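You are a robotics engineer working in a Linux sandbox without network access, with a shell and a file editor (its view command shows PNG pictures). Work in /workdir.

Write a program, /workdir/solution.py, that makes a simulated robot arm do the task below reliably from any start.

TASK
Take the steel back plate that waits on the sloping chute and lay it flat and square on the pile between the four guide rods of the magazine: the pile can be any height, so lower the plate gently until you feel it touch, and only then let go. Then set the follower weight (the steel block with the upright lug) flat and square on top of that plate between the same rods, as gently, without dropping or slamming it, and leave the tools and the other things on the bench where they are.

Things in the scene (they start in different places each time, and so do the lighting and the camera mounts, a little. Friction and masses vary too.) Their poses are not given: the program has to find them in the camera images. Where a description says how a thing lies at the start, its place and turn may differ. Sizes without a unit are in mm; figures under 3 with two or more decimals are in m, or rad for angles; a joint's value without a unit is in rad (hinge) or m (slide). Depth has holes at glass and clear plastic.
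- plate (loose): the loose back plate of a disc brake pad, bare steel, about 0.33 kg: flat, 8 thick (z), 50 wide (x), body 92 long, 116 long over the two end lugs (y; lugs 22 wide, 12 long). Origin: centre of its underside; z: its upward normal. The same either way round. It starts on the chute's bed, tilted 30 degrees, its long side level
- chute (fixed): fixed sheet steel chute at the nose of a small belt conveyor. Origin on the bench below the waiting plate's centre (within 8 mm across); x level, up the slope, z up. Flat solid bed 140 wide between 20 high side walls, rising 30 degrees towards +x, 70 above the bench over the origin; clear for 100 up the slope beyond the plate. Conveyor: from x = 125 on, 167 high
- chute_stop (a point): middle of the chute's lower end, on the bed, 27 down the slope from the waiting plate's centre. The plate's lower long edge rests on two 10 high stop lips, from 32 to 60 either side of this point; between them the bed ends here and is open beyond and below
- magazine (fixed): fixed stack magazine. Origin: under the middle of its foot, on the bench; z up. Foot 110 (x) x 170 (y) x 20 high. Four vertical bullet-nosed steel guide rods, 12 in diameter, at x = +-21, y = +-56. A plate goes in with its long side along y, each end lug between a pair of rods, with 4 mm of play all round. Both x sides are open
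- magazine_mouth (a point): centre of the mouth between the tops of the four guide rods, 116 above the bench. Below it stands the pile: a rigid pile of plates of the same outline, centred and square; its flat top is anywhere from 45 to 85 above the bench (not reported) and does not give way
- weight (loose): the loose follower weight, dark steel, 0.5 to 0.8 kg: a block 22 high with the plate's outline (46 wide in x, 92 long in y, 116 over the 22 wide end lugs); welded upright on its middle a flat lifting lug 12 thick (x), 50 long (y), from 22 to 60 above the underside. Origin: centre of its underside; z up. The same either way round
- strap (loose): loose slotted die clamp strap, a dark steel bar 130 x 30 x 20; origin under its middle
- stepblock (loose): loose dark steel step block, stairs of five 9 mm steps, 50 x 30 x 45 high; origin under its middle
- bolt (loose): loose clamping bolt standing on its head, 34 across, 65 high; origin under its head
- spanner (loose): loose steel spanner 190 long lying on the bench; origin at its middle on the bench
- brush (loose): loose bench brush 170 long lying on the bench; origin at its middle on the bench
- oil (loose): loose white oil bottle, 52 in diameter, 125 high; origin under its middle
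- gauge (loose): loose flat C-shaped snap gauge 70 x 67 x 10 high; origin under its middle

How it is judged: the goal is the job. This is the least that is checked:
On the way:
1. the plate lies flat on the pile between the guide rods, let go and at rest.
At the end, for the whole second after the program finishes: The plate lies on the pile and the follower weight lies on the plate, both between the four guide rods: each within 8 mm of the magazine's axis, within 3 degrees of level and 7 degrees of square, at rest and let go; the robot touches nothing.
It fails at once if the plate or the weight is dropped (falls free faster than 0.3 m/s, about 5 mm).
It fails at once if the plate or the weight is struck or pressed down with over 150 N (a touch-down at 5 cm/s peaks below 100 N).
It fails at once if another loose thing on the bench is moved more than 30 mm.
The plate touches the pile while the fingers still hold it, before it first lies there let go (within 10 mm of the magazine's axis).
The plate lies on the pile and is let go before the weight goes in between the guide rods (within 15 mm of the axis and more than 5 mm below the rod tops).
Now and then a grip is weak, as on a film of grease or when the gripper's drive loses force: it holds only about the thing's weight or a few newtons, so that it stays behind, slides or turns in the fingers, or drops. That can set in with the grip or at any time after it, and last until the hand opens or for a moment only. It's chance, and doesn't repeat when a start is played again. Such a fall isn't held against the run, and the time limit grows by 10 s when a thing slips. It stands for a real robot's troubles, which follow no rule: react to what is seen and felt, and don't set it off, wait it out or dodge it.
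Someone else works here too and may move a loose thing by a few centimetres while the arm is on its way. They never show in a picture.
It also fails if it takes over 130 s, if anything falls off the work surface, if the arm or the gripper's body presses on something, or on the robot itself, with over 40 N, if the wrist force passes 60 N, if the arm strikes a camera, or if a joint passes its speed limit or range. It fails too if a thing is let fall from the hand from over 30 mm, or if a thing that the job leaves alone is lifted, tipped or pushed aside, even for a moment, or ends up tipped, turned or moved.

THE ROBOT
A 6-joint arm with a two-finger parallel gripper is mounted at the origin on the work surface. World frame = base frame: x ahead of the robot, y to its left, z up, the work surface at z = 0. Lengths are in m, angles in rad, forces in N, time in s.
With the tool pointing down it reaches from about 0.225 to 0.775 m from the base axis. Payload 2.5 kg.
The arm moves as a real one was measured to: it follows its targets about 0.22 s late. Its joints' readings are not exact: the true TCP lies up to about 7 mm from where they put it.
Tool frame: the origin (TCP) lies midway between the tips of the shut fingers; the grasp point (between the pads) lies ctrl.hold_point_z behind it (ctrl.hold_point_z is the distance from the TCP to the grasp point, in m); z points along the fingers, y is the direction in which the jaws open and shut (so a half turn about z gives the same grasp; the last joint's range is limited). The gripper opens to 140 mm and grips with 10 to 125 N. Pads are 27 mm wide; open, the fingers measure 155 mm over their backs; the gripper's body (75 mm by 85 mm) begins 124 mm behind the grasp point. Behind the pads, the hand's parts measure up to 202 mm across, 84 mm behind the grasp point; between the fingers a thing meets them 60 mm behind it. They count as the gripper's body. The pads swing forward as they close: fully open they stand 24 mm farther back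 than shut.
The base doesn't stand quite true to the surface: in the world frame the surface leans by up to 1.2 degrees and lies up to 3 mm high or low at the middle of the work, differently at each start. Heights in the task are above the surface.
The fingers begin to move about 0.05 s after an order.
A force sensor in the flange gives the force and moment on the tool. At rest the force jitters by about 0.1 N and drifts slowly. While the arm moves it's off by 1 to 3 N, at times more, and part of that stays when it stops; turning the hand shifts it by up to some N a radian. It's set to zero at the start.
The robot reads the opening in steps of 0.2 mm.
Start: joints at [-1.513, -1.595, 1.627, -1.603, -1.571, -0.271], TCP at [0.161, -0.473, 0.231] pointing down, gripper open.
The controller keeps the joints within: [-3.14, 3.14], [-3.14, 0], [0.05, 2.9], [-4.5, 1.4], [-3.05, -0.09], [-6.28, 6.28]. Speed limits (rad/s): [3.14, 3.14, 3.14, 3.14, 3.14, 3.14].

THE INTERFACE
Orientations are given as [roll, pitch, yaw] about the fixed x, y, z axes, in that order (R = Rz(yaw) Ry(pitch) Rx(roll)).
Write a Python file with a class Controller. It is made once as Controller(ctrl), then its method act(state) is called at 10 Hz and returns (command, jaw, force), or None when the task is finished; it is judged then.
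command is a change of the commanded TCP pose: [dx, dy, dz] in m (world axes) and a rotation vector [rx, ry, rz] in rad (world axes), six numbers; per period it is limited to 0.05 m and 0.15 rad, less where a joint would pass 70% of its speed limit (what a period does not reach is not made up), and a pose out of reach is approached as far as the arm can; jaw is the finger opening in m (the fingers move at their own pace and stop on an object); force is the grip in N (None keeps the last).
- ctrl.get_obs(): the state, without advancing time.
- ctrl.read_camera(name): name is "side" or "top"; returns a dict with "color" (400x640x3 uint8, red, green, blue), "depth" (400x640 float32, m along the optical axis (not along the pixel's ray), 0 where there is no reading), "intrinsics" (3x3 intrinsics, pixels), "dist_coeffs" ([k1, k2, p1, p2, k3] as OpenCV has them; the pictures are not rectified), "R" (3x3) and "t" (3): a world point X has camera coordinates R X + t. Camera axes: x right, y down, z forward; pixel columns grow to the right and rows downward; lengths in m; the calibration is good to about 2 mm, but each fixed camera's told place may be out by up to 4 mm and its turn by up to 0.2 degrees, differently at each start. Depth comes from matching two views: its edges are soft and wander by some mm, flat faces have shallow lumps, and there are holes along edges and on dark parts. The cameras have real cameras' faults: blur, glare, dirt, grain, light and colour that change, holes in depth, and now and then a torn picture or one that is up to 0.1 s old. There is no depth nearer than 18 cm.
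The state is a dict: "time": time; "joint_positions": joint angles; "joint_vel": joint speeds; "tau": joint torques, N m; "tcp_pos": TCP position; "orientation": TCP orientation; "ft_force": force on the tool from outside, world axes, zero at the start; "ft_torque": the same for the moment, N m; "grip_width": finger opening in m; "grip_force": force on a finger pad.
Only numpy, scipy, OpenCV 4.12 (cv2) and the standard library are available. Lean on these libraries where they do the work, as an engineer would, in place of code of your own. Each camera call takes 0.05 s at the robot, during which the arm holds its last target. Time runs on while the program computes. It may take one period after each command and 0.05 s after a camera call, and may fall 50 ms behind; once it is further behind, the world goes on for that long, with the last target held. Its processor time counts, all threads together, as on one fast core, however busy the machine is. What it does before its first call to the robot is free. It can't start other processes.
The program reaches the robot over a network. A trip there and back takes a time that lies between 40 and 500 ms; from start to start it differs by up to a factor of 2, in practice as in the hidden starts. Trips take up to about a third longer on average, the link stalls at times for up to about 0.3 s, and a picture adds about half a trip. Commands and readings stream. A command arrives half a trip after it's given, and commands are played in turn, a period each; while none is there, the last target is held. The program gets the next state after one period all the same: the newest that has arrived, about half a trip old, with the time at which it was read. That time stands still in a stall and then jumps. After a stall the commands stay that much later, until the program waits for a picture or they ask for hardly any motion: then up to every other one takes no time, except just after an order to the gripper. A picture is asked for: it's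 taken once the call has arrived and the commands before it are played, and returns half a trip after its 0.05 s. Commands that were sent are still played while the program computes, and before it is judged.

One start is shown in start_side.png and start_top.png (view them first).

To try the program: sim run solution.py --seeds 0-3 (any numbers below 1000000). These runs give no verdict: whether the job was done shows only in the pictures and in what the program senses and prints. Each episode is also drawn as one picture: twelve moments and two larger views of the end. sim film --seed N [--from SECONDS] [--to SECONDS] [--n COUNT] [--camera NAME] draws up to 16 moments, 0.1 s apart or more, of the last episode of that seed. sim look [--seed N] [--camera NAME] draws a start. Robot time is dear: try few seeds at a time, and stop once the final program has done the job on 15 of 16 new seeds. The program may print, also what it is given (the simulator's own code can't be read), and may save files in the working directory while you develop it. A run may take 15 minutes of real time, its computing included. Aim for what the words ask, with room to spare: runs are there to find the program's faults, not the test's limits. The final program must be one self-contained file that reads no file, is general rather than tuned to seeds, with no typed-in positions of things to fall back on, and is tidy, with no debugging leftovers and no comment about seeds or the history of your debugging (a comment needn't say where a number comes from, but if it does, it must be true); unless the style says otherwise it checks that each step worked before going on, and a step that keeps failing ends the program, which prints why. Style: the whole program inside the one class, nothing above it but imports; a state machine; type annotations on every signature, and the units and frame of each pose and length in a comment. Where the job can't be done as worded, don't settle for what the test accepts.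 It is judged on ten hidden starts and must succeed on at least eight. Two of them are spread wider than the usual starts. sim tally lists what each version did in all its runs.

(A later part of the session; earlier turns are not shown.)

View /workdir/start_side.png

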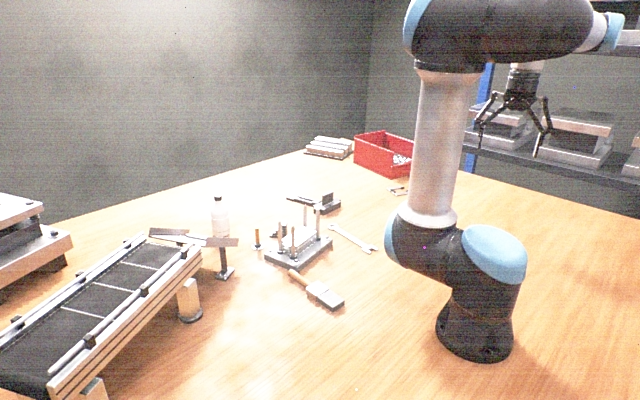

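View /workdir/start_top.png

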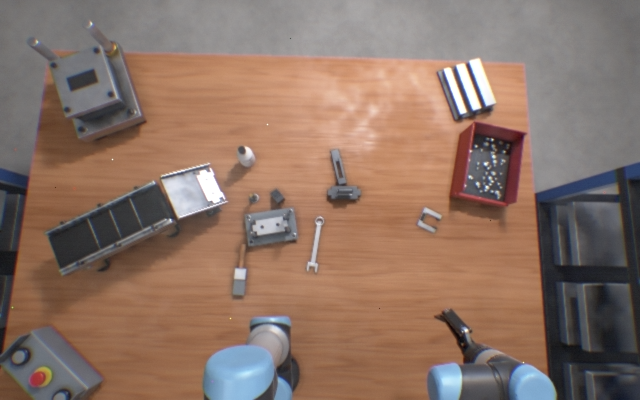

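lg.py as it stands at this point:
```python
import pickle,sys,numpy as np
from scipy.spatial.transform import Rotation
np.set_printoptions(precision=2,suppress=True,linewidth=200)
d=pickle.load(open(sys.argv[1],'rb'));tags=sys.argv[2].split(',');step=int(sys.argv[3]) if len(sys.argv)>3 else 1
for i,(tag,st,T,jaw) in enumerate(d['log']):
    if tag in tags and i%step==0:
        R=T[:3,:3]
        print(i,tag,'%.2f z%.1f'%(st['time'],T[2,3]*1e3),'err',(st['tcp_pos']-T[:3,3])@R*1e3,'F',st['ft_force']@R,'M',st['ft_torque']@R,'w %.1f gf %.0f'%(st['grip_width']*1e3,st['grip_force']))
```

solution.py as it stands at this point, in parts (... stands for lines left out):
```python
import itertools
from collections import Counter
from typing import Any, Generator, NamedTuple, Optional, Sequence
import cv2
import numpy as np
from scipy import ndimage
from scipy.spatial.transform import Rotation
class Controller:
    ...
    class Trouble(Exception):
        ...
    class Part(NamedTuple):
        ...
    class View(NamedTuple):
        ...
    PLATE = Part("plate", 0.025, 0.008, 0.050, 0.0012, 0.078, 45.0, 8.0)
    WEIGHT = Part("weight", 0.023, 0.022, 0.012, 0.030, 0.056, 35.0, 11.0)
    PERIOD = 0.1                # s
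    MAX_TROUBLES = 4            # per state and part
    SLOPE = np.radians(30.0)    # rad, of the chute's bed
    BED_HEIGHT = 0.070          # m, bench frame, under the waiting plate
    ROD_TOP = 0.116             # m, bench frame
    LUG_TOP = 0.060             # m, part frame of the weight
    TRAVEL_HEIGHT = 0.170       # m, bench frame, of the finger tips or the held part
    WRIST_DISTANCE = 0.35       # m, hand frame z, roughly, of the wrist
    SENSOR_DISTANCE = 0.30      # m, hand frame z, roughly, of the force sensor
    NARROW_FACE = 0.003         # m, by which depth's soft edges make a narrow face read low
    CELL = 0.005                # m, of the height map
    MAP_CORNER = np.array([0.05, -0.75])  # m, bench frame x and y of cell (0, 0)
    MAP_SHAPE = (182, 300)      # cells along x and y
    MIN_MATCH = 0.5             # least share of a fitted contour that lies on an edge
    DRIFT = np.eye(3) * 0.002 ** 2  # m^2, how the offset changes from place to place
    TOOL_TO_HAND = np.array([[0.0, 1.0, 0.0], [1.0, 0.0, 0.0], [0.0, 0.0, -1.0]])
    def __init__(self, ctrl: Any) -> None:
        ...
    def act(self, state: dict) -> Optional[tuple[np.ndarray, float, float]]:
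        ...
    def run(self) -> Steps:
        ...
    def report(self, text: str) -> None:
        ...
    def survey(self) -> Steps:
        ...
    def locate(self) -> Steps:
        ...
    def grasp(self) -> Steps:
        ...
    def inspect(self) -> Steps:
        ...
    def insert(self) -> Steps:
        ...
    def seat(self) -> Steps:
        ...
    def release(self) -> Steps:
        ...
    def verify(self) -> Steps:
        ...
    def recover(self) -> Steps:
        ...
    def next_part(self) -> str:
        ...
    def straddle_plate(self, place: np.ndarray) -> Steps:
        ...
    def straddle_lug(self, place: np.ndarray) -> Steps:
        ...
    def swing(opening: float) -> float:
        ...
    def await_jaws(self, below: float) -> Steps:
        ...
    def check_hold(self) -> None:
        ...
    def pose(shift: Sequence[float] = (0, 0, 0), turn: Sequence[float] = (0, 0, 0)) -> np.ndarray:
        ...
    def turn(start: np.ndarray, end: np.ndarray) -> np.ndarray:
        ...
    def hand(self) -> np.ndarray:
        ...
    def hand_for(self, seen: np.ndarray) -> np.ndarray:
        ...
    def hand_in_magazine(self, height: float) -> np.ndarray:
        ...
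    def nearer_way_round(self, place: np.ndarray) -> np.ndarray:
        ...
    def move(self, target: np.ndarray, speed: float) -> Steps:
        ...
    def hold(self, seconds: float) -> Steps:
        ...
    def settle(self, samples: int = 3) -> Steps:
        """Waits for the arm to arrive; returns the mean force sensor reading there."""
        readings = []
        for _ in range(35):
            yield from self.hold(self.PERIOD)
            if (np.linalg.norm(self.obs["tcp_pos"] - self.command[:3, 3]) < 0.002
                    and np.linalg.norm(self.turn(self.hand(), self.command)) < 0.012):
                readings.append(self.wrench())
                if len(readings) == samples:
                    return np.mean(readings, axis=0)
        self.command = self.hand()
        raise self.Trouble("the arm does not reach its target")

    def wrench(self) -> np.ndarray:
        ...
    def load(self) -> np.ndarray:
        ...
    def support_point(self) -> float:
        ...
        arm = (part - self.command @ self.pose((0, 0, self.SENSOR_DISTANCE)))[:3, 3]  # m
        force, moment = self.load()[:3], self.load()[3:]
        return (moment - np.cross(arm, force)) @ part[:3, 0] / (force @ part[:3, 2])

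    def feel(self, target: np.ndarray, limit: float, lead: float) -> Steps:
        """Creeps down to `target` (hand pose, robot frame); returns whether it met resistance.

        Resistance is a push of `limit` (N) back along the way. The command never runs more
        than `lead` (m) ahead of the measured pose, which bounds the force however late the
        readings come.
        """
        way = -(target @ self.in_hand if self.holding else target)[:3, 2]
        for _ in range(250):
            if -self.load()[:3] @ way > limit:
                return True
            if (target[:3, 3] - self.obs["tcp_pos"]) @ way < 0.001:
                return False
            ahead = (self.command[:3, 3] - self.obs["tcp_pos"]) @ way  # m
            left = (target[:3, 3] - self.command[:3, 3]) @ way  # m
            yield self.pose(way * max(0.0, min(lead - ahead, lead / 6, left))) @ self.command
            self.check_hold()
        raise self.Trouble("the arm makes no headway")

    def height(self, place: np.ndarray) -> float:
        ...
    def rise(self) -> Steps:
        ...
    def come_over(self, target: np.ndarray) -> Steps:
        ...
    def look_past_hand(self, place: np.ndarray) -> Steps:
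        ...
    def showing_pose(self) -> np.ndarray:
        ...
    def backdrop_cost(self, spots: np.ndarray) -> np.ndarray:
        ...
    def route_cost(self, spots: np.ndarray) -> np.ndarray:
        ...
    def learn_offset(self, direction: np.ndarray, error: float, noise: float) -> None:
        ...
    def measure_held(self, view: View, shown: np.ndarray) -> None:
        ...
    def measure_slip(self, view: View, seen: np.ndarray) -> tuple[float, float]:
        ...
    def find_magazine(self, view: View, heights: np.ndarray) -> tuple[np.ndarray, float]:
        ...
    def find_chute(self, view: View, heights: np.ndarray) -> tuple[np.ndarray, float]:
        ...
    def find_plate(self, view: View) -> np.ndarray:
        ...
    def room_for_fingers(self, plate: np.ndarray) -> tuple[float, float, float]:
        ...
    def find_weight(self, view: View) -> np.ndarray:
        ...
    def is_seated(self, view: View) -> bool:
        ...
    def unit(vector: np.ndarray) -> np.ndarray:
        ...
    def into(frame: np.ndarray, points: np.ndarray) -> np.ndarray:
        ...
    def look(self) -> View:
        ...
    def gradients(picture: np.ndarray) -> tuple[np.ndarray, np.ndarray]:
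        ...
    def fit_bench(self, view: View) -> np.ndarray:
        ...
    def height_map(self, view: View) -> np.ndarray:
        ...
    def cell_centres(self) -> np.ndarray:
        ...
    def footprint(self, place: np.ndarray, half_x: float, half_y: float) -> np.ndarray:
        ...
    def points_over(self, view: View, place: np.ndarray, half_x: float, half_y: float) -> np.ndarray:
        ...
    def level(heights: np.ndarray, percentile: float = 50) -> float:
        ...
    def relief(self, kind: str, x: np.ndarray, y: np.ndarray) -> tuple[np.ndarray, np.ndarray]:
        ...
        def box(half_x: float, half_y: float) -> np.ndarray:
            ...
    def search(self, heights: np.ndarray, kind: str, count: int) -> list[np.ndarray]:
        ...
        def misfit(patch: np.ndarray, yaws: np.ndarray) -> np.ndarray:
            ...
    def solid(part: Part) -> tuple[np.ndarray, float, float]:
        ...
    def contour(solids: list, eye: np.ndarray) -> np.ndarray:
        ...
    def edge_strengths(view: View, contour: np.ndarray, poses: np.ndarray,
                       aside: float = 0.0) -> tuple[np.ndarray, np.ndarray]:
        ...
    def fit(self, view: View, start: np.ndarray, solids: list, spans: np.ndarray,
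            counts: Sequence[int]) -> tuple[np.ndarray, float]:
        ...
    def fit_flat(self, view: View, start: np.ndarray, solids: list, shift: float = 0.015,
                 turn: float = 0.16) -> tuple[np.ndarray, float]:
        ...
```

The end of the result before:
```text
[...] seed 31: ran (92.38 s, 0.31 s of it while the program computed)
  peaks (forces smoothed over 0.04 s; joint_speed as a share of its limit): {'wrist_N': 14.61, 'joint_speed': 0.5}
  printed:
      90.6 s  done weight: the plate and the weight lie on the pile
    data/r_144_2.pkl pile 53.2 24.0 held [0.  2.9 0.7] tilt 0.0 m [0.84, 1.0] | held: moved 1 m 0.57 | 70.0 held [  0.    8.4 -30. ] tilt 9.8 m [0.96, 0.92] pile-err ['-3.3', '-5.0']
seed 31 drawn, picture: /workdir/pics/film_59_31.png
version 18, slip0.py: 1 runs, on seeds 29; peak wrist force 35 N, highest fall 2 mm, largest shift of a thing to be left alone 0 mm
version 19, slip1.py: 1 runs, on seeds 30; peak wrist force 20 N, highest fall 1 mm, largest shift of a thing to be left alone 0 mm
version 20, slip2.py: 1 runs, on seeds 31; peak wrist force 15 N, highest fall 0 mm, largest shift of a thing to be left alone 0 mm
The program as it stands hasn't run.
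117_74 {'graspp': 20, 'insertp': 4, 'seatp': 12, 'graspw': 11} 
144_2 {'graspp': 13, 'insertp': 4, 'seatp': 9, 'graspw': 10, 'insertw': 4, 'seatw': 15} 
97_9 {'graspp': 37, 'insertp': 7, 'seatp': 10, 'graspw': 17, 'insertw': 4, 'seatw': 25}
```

```bash
cd /workdir; python3 lg.py data/r_144_2.pkl inspectw,insertw,seatw,releasew 8 | tail -26; python3 - <<'E'
exec(open('ed.py').read())
rep("        Resistance is a push of","        raise self.Trouble(\"the arm makes",'''        Resistance is a push of `limit` (N) back along the way. The command waits when it is
        `lead` (m) ahead of the measured pose, which bounds the force however late the readings
        come; while they are fresh it still inches on, as the arm gives under load.
        """
        way = -(target @ self.in_hand if self.holding else target)[:3, 2]  # world axes
        time = self.obs["time"]
        for _ in range(300):
            if -self.load()[:3] @ way > limit:
                return True
            ahead = (self.command[:3, 3] - self.obs["tcp_pos"]) @ way  # m
            left = (target[:3, 3] - self.command[:3, 3]) @ way  # m
            if left + ahead < 0.001:
                return False
            least = 0.0001 if self.obs["time"] > time else 0.0  # m
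            time = self.obs["time"]
            step = min(max(lead - ahead, least), lead / 6, max(left, 0.0))  # m
            yield self.pose(way * step) @ self.command
            self.check_hold()
''')
sub('''self.command[:3, 3]) < 0.002
                    and np.linalg.norm(self.turn(self.hand(), self.command)) < 0.012):''','''self.command[:3, 3]) < 0.004
                    and np.linalg.norm(self.turn(self.hand(), self.command)) < 0.015
                    and abs(self.obs["joint_vel"]).max() < 0.03):''')
sub("            if left + ahead < 0.001:","            if left < 1e-6 and ahead < 0.001 or left + ahead < 0.001:")
sub("            if left < 1e-6 and ahead < 0.001 or left + ahead < 0.001:","            if left + ahead < 0.001:")
save()
E
sed -i 's/for _ in range(300):/for _ in range(300):/' solution.py; python3 mkdev.py x.txt; sed "s/PICK/1/" dev.py > slip1.py; sim run slip1.py --seeds 30;python3 lg.py data/r_117_74.pkl seatp,seatw 6 | cut -c1-130
```

```text
632 inspectw 67.73 z203.3 err [-15.   182.78  -5.94] F [ 3.12  1.3  -5.95] M [ 0.49 -0.27  0.23] w 10.5 gf 34
640 inspectw 68.54 z202.5 err [-26.5   60.96 -17.86] F [ 3.8   1.31 -6.12] M [ 0.06 -2.05  0.1 ] w 10.5 gf 34
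648 insertw 70.08 z202.6 err [9.55 4.   4.76] F [ 4.39  1.94 -4.86] M [-0.05 -2.62 -0.07] w 10.5 gf 34
656 insertw 70.88 z203.3 err [122.81  63.17  25.35] F [ 2.24  2.85 -6.09] M [ 0.1  -2.54 -0.37] w 10.5 gf 34
664 insertw 71.68 z192.4 err [29.07 17.79 15.27] F [-0.62  2.78 -7.37] M [ 0.59 -0.36 -0.08] w 10.5 gf 34
672 insertw 72.48 z166.5 err [ 0.41 -3.8  22.52] F [-0.12  2.27 -6.61] M [ 0.76  0.02 -0.01] w 10.5 gf 34
680 insertw 73.28 z166.0 err [ 0.46  0.12 -0.21] F [-0.43  2.6  -6.81] M [ 0.76  0.02 -0.01] w 10.5 gf 34
688 insertw 74.08 z162.0 err [ 0.45 -0.41  2.77] F [-1.    2.51 -6.71] M [ 0.75  0.01 -0.02] w 10.5 gf 34
696 insertw 74.88 z158.0 err [ 0.46 -0.41  2.84] F [-0.53  2.72 -7.14] M [0.76 0.02 0.  ] w 10.5 gf 34
704 insertw 75.68 z154.0 err [ 0.47 -0.41  2.84] F [-0.77  2.77 -6.61] M [ 0.75  0.02 -0.01] w 10.5 gf 34
712 insertw 76.48 z150.0 err [ 0.47 -0.41  2.84] F [-0.65  2.31 -7.08] M [ 0.76  0.02 -0.02] w 10.5 gf 34
720 seatw 77.28 z147.2 err [ 0.49 -0.22  1.75] F [-0.85  2.89 -7.16] M [ 0.75  0.02 -0.02] w 10.5 gf 34
728 seatw 78.08 z142.5 err [ 0.48 -0.52  3.46] F [-0.74  2.64 -7.16] M [ 0.76  0.02 -0.02] w 10.5 gf 34
736 seatw 78.88 z137.8 err [ 0.49 -0.52  3.46] F [-0.41  2.82 -6.44] M [ 0.75  0.02 -0.01] w 10.5 gf 34
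744 seatw 79.68 z133.2 err [ 0.49 -0.52  3.46] F [-0.9   2.93 -6.63] M [ 0.74  0.02 -0.02] w 10.5 gf 34
752 seatw 80.48 z128.5 err [ 0.5  -0.52  3.46] F [-0.83  2.69 -7.06] M [ 0.75  0.01 -0.03] w 10.5 gf 34
760 seatw 81.28 z123.9 err [ 0.5  -0.52  3.46] F [-0.54  2.24 -6.73] M [ 0.76  0.02 -0.02] w 10.5 gf 34
768 seatw 82.08 z119.2 err [ 0.51 -0.52  3.46] F [-0.81  2.26 -7.21] M [ 0.76  0.02 -0.01] w 10.5 gf 34
776 seatw 82.88 z114.7 err [ 0.52 -0.5   3.32] F [-0.95  2.57 -6.94] M [ 0.77  0.03 -0.02] w 10.5 gf 34
784 seatw 83.68 z113.6 err [ 0.2  -0.23  1.2 ] F [0.83 0.51 1.06] M [ 0.49 -0.57 -0.12] w 10.5 gf 35
792 seatw 84.48 z112.4 err [-0.1  -0.42  1.65] F [ 1.19 -1.24  7.18] M [ 0.17 -0.88 -0.17] w 10.5 gf 36
800 seatw 85.28 z111.7 err [-0.36 -0.61  1.62] F [ 1.02 -2.69  9.51] M [-0.27 -0.67 -0.11] w 10.5 gf 36
808 seatw 86.08 z111.2 err [-0.47 -0.76  1.59] F [ 1.07 -3.67 10.91] M [-0.58 -0.64 -0.1 ] w 10.5 gf 36
816 seatw 86.88 z112.7 err [-0.01 -0.01 -0.07] F [ 0.93 -4.1  12.1 ] M [-0.73 -0.63 -0.1 ] w 10.5 gf 36
824 releasew 87.68 z112.7 err [-0.09 -0.2   0.31] F [ 0.4  -0.46  3.51] M [ 0.14 -0.29 -0.05] w 10.5 gf 36
832 releasew 88.48 z149.9 err [  0.1    6.4  -36.59] F [-0.44  1.56  0.57] M [ 0.34 -0.02 -0.02] w 28.0 gf 0
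seed 30: ran (72.94 s, 0.34 s of it while the program computed)
  peaks (forces smoothed over 0.04 s; joint_speed as a share of its limit): {'wrist_N': 19.66, 'joint_speed': 0.56}
  printed:
      71.4 s  done weight: the plate and the weight lie on the pile
    data/r_117_74.pkl pile 70.6 19.5 held [0.  4.1 0.7] tilt 0.0 m [0.74, 1.0] | held: moved 3 m 0.68 | 54.3 held [  0.   -9.5 -30. ] tilt -14.2 m [0.53, 0.96] pile-err ['-1.1', '0.5']
seed 30 drawn, picture: /workdir/pics/film_60_30.png
1 run
246 seatp 26.62 z103.2 err [-0.18  0.1   6.13] F [ 1.86 -2.7  -2.94] M [0.03 0.03 0.09] w 47.1 gf 45
252 seatp 27.22 z87.0 err [-0.16  0.09 14.67] F [ 1.59 -2.84 -3.15] M [0.04 0.03 0.11] w 47.1 gf 45
258 seatp 27.82 z84.9 err [-0.21  0.11  1.7 ] F [ 1.29 -2.99 -3.02] M [0.04 0.02 0.12] w 47.1 gf 45
264 seatp 28.42 z83.2 err [-0.19  0.1   1.21] F [ 1.36 -2.93 -2.04] M [0.04 0.05 0.12] w 47.1 gf 45
270 seatp 29.02 z81.5 err [ 0.04 -0.02  1.7 ] F [ 1.08 -2.75  1.8 ] M [0.05 0.15 0.11] w 47.1 gf 45
276 seatp 29.62 z80.4 err [ 0.29 -0.12  1.7 ] F [ 0.25 -1.97  5.96] M [0.11 0.34 0.09] w 47.1 gf 46
282 seatp 30.22 z79.7 err [ 0.47 -0.21  1.7 ] F [-0.02 -1.4   9.13] M [0.11 0.42 0.05] w 47.1 gf 46
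288 seatp 30.82 z79.1 err [ 0.61 -0.28  1.73] F [ 0.82 -1.89  9.76] M [-0.02  0.2   0.11] w 47.1 gf 46
294 seatp 31.42 z78.6 err [ 0.67 -0.3   1.77] F [ 1.12 -1.45 10.95] M [-0.    0.19  0.08] w 47.1 gf 46
300 seatp 32.02 z78.0 err [ 0.74 -0.3   1.97] F [ 0.88 -1.03 11.82] M [0.08 0.22 0.08] w 47.1 gf 46
306 seatp 32.62 z77.6 err [ 0.82 -0.31  1.92] F [ 0.8  -0.98 13.06] M [0.16 0.17 0.11] w 47.1 gf 46
312 seatp 33.21 z77.1 err [ 0.87 -0.32  2.13] F [ 0.95 -0.78 13.46] M [0.16 0.14 0.1 ] w 47.1 gf 46
318 seatp 33.82 z76.5 err [ 0.92 -0.34  2.28] F [ 1.47 -0.6  13.38] M [0.15 0.07 0.08] w 47.1 gf 46
324 seatp 34.42 z76.0 err [ 0.96 -0.32  2.28] F [ 0.81 -0.2  15.  ] M [0.28 0.24 0.1 ] w 47.1 gf 47
330 seatp 35.02 z78.3 err [ 0.1  -0.08 -0.03] F [ 0.1  -0.45 17.33] M [0.26 0.44 0.09] w 47.1 gf 47
582 seatw 61.54 z139.7 err [-0.37  0.62  2.08] F [ 1.49 -4.82 -6.65] M [-1.08  0.04  0.1 ] w 10.7 gf 35
588 seatw 62.14 z136.2 err [-0.37  0.69  2.36] F [ 1.61 -5.1  -7.18] M [-1.08  0.02  0.12] w 10.7 gf 35
594 seatw 62.74 z132.7 err [-0.37  0.69  2.37] F [ 1.83 -4.84 -6.79] M [-1.09  0.02  0.11] w 10.7 gf 35
600 seatw 63.34 z129.2 err [-0.38  0.69  2.36] F [ 2.26 -4.83 -7.12] M [-1.08  0.03  0.1 ] w 10.7 gf 35
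606 seatw 63.94 z125.7 err [-0.38  0.69  2.36] F [ 2.15 -4.5  -6.68] M [-1.08  0.03  0.1 ] w 10.7 gf 35
612 seatw 64.54 z124.4 err [-0.39  0.2   0.4 ] F [ 1.59 -4.48 -7.07] M [-1.09  0.02  0.09] w 10.7 gf 35
618 seatw 65.13 z122.7 err [-0.39  0.28  0.74] F [ 1.8  -4.49 -6.79] M [-1.09  0.03  0.11] w 10.7 gf 35
624 seatw 65.74 z121.0 err [-0.39  0.28  0.71] F [ 1.68 -4.62 -6.9 ] M [-1.09  0.03  0.1 ] w 10.7 gf 35
630 seatw 66.34 z119.3 err [-0.39  0.28  0.72] F [ 1.74 -5.04 -6.98] M [-1.08  0.03  0.11] w 10.7 gf 35
636 seatw 66.94 z117.6 err [-0.31  0.31  0.95] F [ 1.45 -4.67 -3.65] M [-0.75  0.17  0.15] w 10.7 gf 35
642 seatw 67.54 z116.3 err [0.06 0.33 1.67] F [ 0.16 -2.43  6.65] M [0.29 0.59 0.23] w 10.7 gf 37
648 seatw 68.14 z117.3 err [0.1  0.06 0.43] F [-1.68  0.38 15.35] M [1.2  1.23 0.19] w 10.7 gf 38
654 seatw 68.74 z117.8 err [-0.02  0.    0.21] F [-0.19 -2.38  5.34] M [0.25 0.58 0.18] w 10.7 gf 36
```

```bash
cd /workdir; python3 -c "import solution" && sim run solution.py --seeds 100-107 | grep -v printed; sim tally | tail -2
```

```text
seed 100: ran (75.25 s, 0.38 s of it while the program computed)
  peaks (forces smoothed over 0.04 s; joint_speed as a share of its limit): {'wrist_N': 28.77, 'joint_speed': 0.44}
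      73.5 s  done weight: the plate and the weight lie on the pile
seed 101: ran (73.0 s, 0.4 s of it while the program computed)
  peaks (forces smoothed over 0.04 s; joint_speed as a share of its limit): {'wrist_N': 20.51, 'joint_speed': 0.52}
      71.3 s  done weight: the plate and the weight lie on the pile
seed 102: ran (73.4 s, 0.33 s of it while the program computed)
  peaks (forces smoothed over 0.04 s; joint_speed as a share of its limit): {'wrist_N': 16.85, 'joint_speed': 0.48}
      71.7 s  done weight: the plate and the weight lie on the pile
seed 103: ran (72.53 s, 0.32 s of it while the program computed)
  peaks (forces smoothed over 0.04 s; joint_speed as a share of its limit): {'wrist_N': 14.07, 'joint_speed': 0.49}
      70.9 s  done weight: the plate and the weight lie on the pile
seed 104: ran (69.5 s, 0.33 s of it while the program computed)
  peaks (forces smoothed over 0.04 s; joint_speed as a share of its limit): {'wrist_N': 15.19, 'joint_speed': 0.46}
      67.9 s  done weight: the plate and the weight lie on the pile
seed 105: ran (72.97 s, 0.34 s of it while the program computed)
  peaks (forces smoothed over 0.04 s; joint_speed as a share of its limit): {'wrist_N': 17.28, 'joint_speed': 0.51}
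      71.4 s  done weight: the plate and the weight lie on the pile
seed 106: ran (74.93 s, 0.39 s of it while the program computed)
  peaks (forces smoothed over 0.04 s; joint_speed as a share of its limit): {'wrist_N': 25.24, 'joint_speed': 0.44}
      73.2 s  done weight: the plate and the weight lie on the pile
seed 107: ran (73.28 s, 0.33 s of it while the program computed)
  peaks (forces smoothed over 0.04 s; joint_speed as a share of its limit): {'wrist_N': 25.99, 'joint_speed': 0.49}
      71.6 s  done weight: the plate and the weight lie on the pile
seed 100 drawn, picture: /workdir/pics/film_68_100.png
seed 101 drawn, picture: /workdir/pics/film_68_101.png
seed 102 drawn, picture: /workdir/pics/film_68_102.png
seed 103 drawn, picture: /workdir/pics/film_68_103.png
seed 104 drawn, picture: /workdir/pics/film_68_104.png
seed 105 drawn, picture: /workdir/pics/film_68_105.png
seed 106 drawn, picture: /workdir/pics/film_68_106.png
seed 107 drawn, picture: /workdir/pics/film_68_107.png
8 run
version 21, slip1.py: 1 runs, on seeds 30; peak wrist force 20 N, highest fall 0 mm, largest shift of a thing to be left alone 0 mm
version 22, solution.py as it stands: 8 runs, on seeds 100-107; peak wrist force 29 N, highest fall 0 mm, largest shift of a thing to be left alone 0 mm
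```

```bash
cd /workdir; sim run solution.py --seeds 108-115 | grep -vE "printed|drawn"; sim tally | tail -1; python3 - <<'E'
import cv2,glob,numpy as np
ims=[]
for k in range(100,116):
    im=cv2.imread(sorted(glob.glob('pics/film_*_%d.png'%k))[-1]);a=cv2.resize(im[790:980,190:440],None,fx=1.2,fy=1.2);b=cv2.resize(im[820:972,790:990],(300,228),interpolation=cv2.INTER_CUBIC)
    cv2.putText(a,str(k),(3,18),0,.6,(0,255,0),2);ims.append(np.hstack([a,b]))
ims+=[ims[0]*0]*2
cv2.imwrite('v.png',np.vstack([np.hstack(ims[i:i+3]) for i in range(0,18,3)]))
E
```

View /workdir/v.png

```text
seed 108: ran (75.02 s, 0.4 s of it while the program computed)
  peaks (forces smoothed over 0.04 s; joint_speed as a share of its limit): {'wrist_N': 17.15, 'joint_speed': 0.44}
      73.5 s  done weight: the plate and the weight lie on the pile
seed 109: ran (66.85 s, 0.39 s of it while the program computed)
  peaks (forces smoothed over 0.04 s; joint_speed as a share of its limit): {'wrist_N': 28.5, 'joint_speed': 0.46}
      65.2 s  done weight: the plate and the weight lie on the pile
seed 110: ran (80.79 s, 0.35 s of it while the program computed)
  peaks (forces smoothed over 0.04 s; joint_speed as a share of its limit): {'wrist_N': 21.62, 'joint_speed': 0.46}
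      79.1 s  done weight: the plate and the weight lie on the pile
seed 111: ran (83.63 s, 0.38 s of it while the program computed)
  peaks (forces smoothed over 0.04 s; joint_speed as a share of its limit): {'wrist_N': 28.84, 'joint_speed': 0.43}
      15.0 s  grasp plate: it slipped out of the fingers
      82.0 s  done weight: the plate and the weight lie on the pile
seed 112: ran (89.66 s, 0.33 s of it while the program computed)
  peaks (forces smoothed over 0.04 s; joint_speed as a share of its limit): {'wrist_N': 22.96, 'joint_speed': 0.44}
      17.2 s  grasp plate: it slipped out of the fingers
      88.0 s  done weight: the plate and the weight lie on the pile
seed 113: ran (73.88 s, 0.31 s of it while the program computed)
  peaks (forces smoothed over 0.04 s; joint_speed as a share of its limit): {'wrist_N': 16.17, 'joint_speed': 0.48}
      72.3 s  done weight: the plate and the weight lie on the pile
seed 114: ran (90.43 s, 0.34 s of it while the program computed)
  peaks (forces smoothed over 0.04 s; joint_speed as a share of its limit): {'wrist_N': 25.42, 'joint_speed': 0.45}
      54.2 s  grasp weight: it slipped out of the fingers
      88.7 s  done weight: the plate and the weight lie on the pile
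seed 115: ran (71.82 s, 0.34 s of it while the program computed)
  peaks (forces smoothed over 0.04 s; joint_speed as a share of its limit): {'wrist_N': 15.44, 'joint_speed': 0.5}
      70.1 s  done weight: the plate and the weight lie on the pile
8 run
version 22, solution.py as it stands: 16 runs, on seeds 100-115; peak wrist force 29 N, highest fall 0 mm, largest shift of a thing to be left alone 0 mm
```

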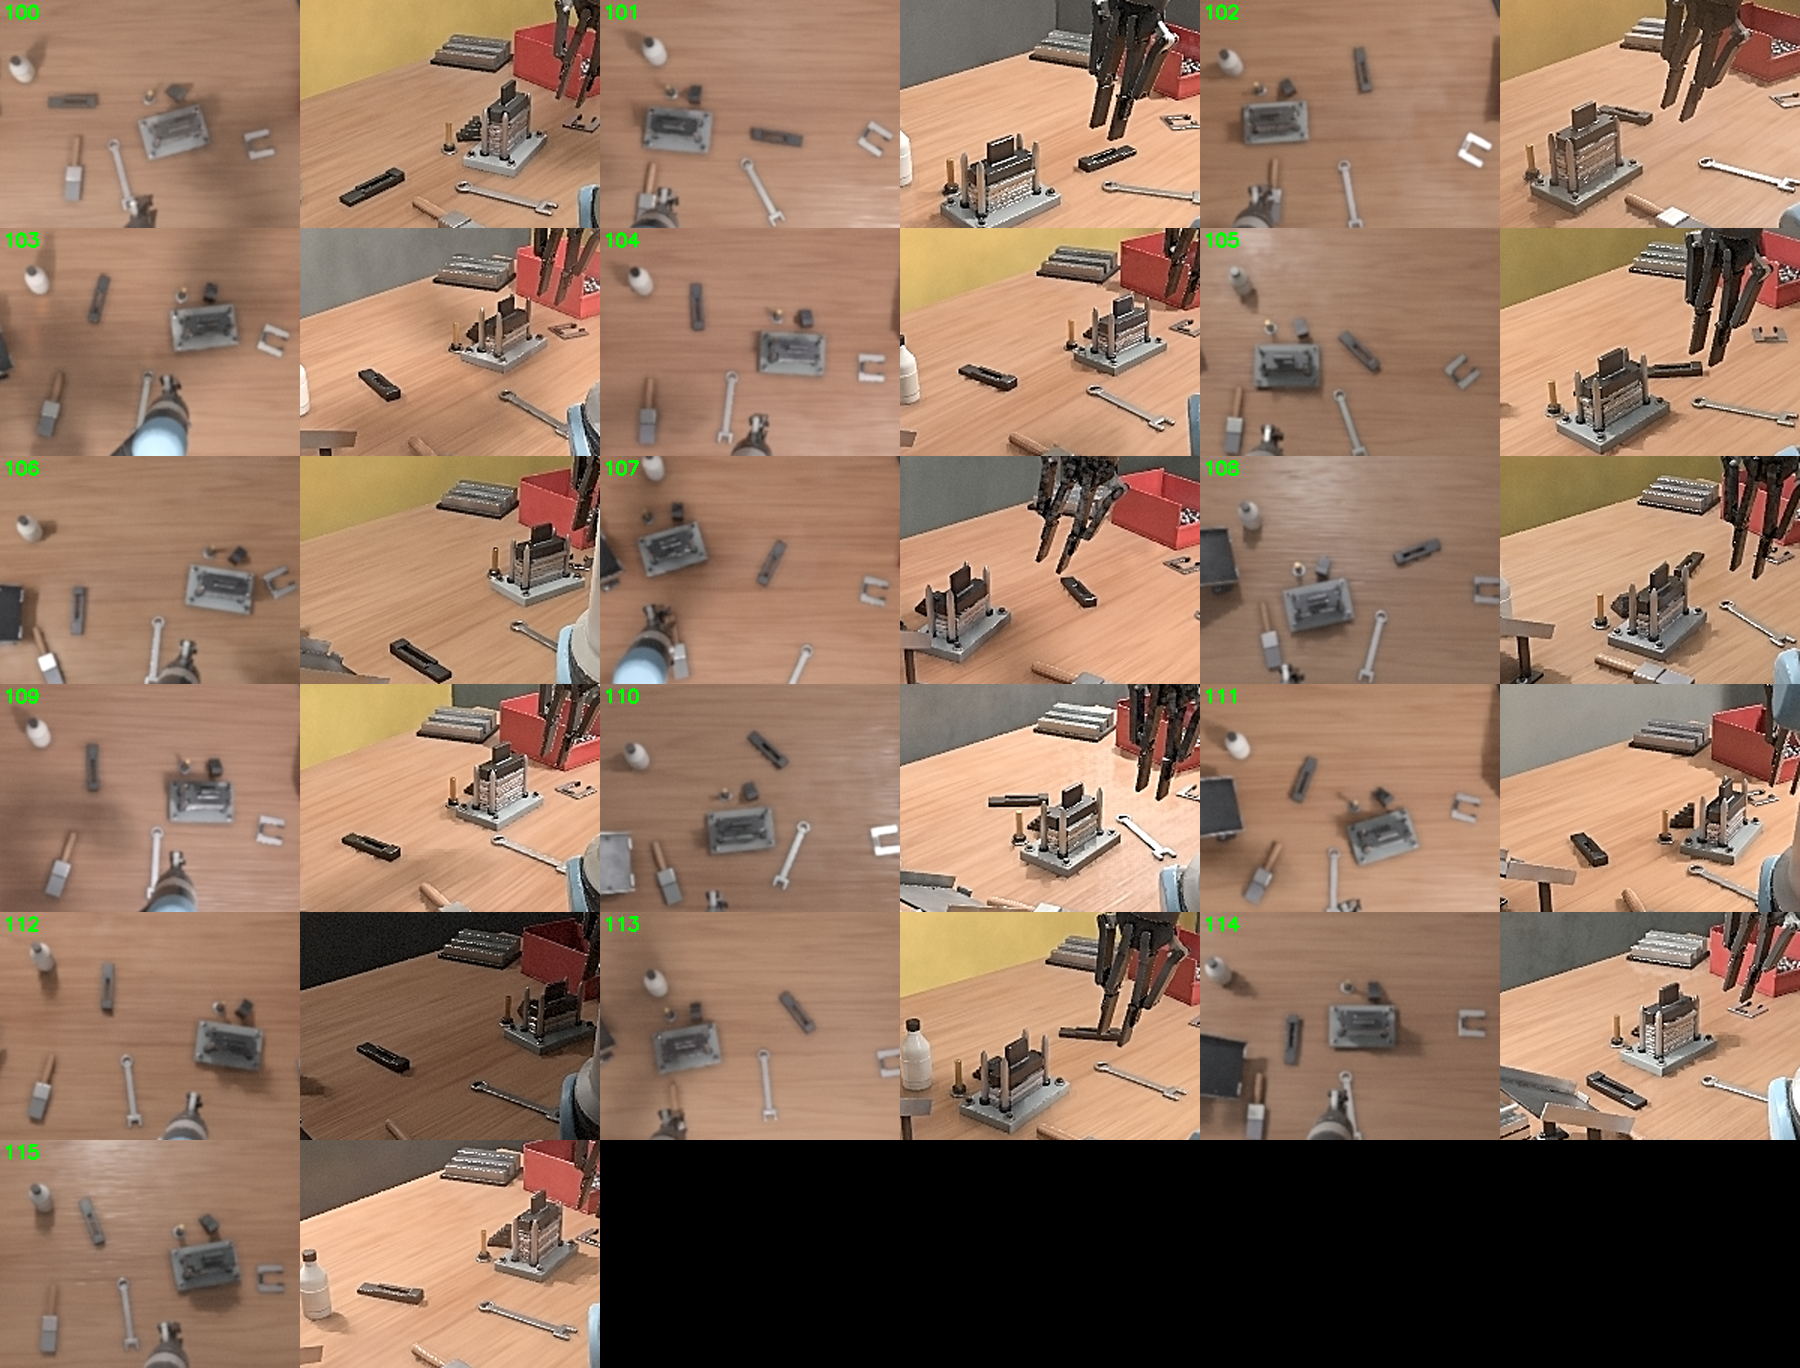

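```bash
cd /workdir; python3 - <<'E'
import ast,re
src=open('solution.py').read();t=ast.parse(src)
print([type(n).__name__ for n in t.body],len(src.splitlines()))
print('unannotated',[f.name for f in ast.walk(t) if isinstance(f,ast.Lambda) or isinstance(f,ast.FunctionDef) and (f.returns is None or any(a.annotation is None and a.arg!='self' for a in f.args.args))])
print(re.findall(r'seed|debug|open\(|pickle|side camera',src))
print('unused',[f.name for f in ast.walk(t) if isinstance(f,ast.FunctionDef) and src.count(f.name)<2])
E
sim tally | cut -c1-170 | tail -15
```

```text
['Import', 'ImportFrom', 'ImportFrom', 'Import', 'Import', 'ImportFrom', 'ImportFrom', 'ClassDef'] 939
unannotated []
[]
unused ['__init__']
versions 1-10: 48 runs
version 11, drop1.py: 1 runs, on seeds 23; peak wrist force 11 N, highest fall 96 mm, largest shift of a thing to be left alone 0 mm
version 12, drop2.py: 1 runs, on seeds 24; peak wrist force 19 N, highest fall 111 mm, largest shift of a thing to be left alone 0 mm
version 13, drop0_25.py: 2 runs, on seeds 22,25; peak wrist force 19 N, highest fall 99 mm, largest shift of a thing to be left alone 1 mm
version 14, drop1_23.py: 1 runs, on seeds 23; peak wrist force 15 N, highest fall 96 mm, largest shift of a thing to be left alone 51 mm
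version 15, drop3_26.py: 1 runs, on seeds 26; peak wrist force 19 N, highest fall 8 mm, largest shift of a thing to be left alone 0 mm
version 16, drop4_27.py: 1 runs, on seeds 27; peak wrist force 20 N, highest fall 59 mm, largest shift of a thing to be left alone 43 mm
version 17, drop5_28.py: 1 runs, on seeds 28; peak wrist force 16 N, highest fall 24 mm, largest shift of a thing to be left alone 0 mm
version 18, slip0.py: 1 runs, on seeds 29; peak wrist force 35 N, highest fall 2 mm, largest shift of a thing to be left alone 0 mm
version 19, slip1.py: 1 runs, on seeds 30; peak wrist force 20 N, highest fall 1 mm, largest shift of a thing to be left alone 0 mm
version 20, slip2.py: 1 runs, on seeds 31; peak wrist force 15 N, highest fall 0 mm, largest shift of a thing to be left alone 0 mm
version 21, slip1.py: 1 runs, on seeds 30; peak wrist force 20 N, highest fall 0 mm, largest shift of a thing to be left alone 0 mm
version 22, solution.py as it stands: 16 runs, on seeds 100-115; peak wrist force 29 N, highest fall 0 mm, largest shift of a thing to be left alone 0 mm
```

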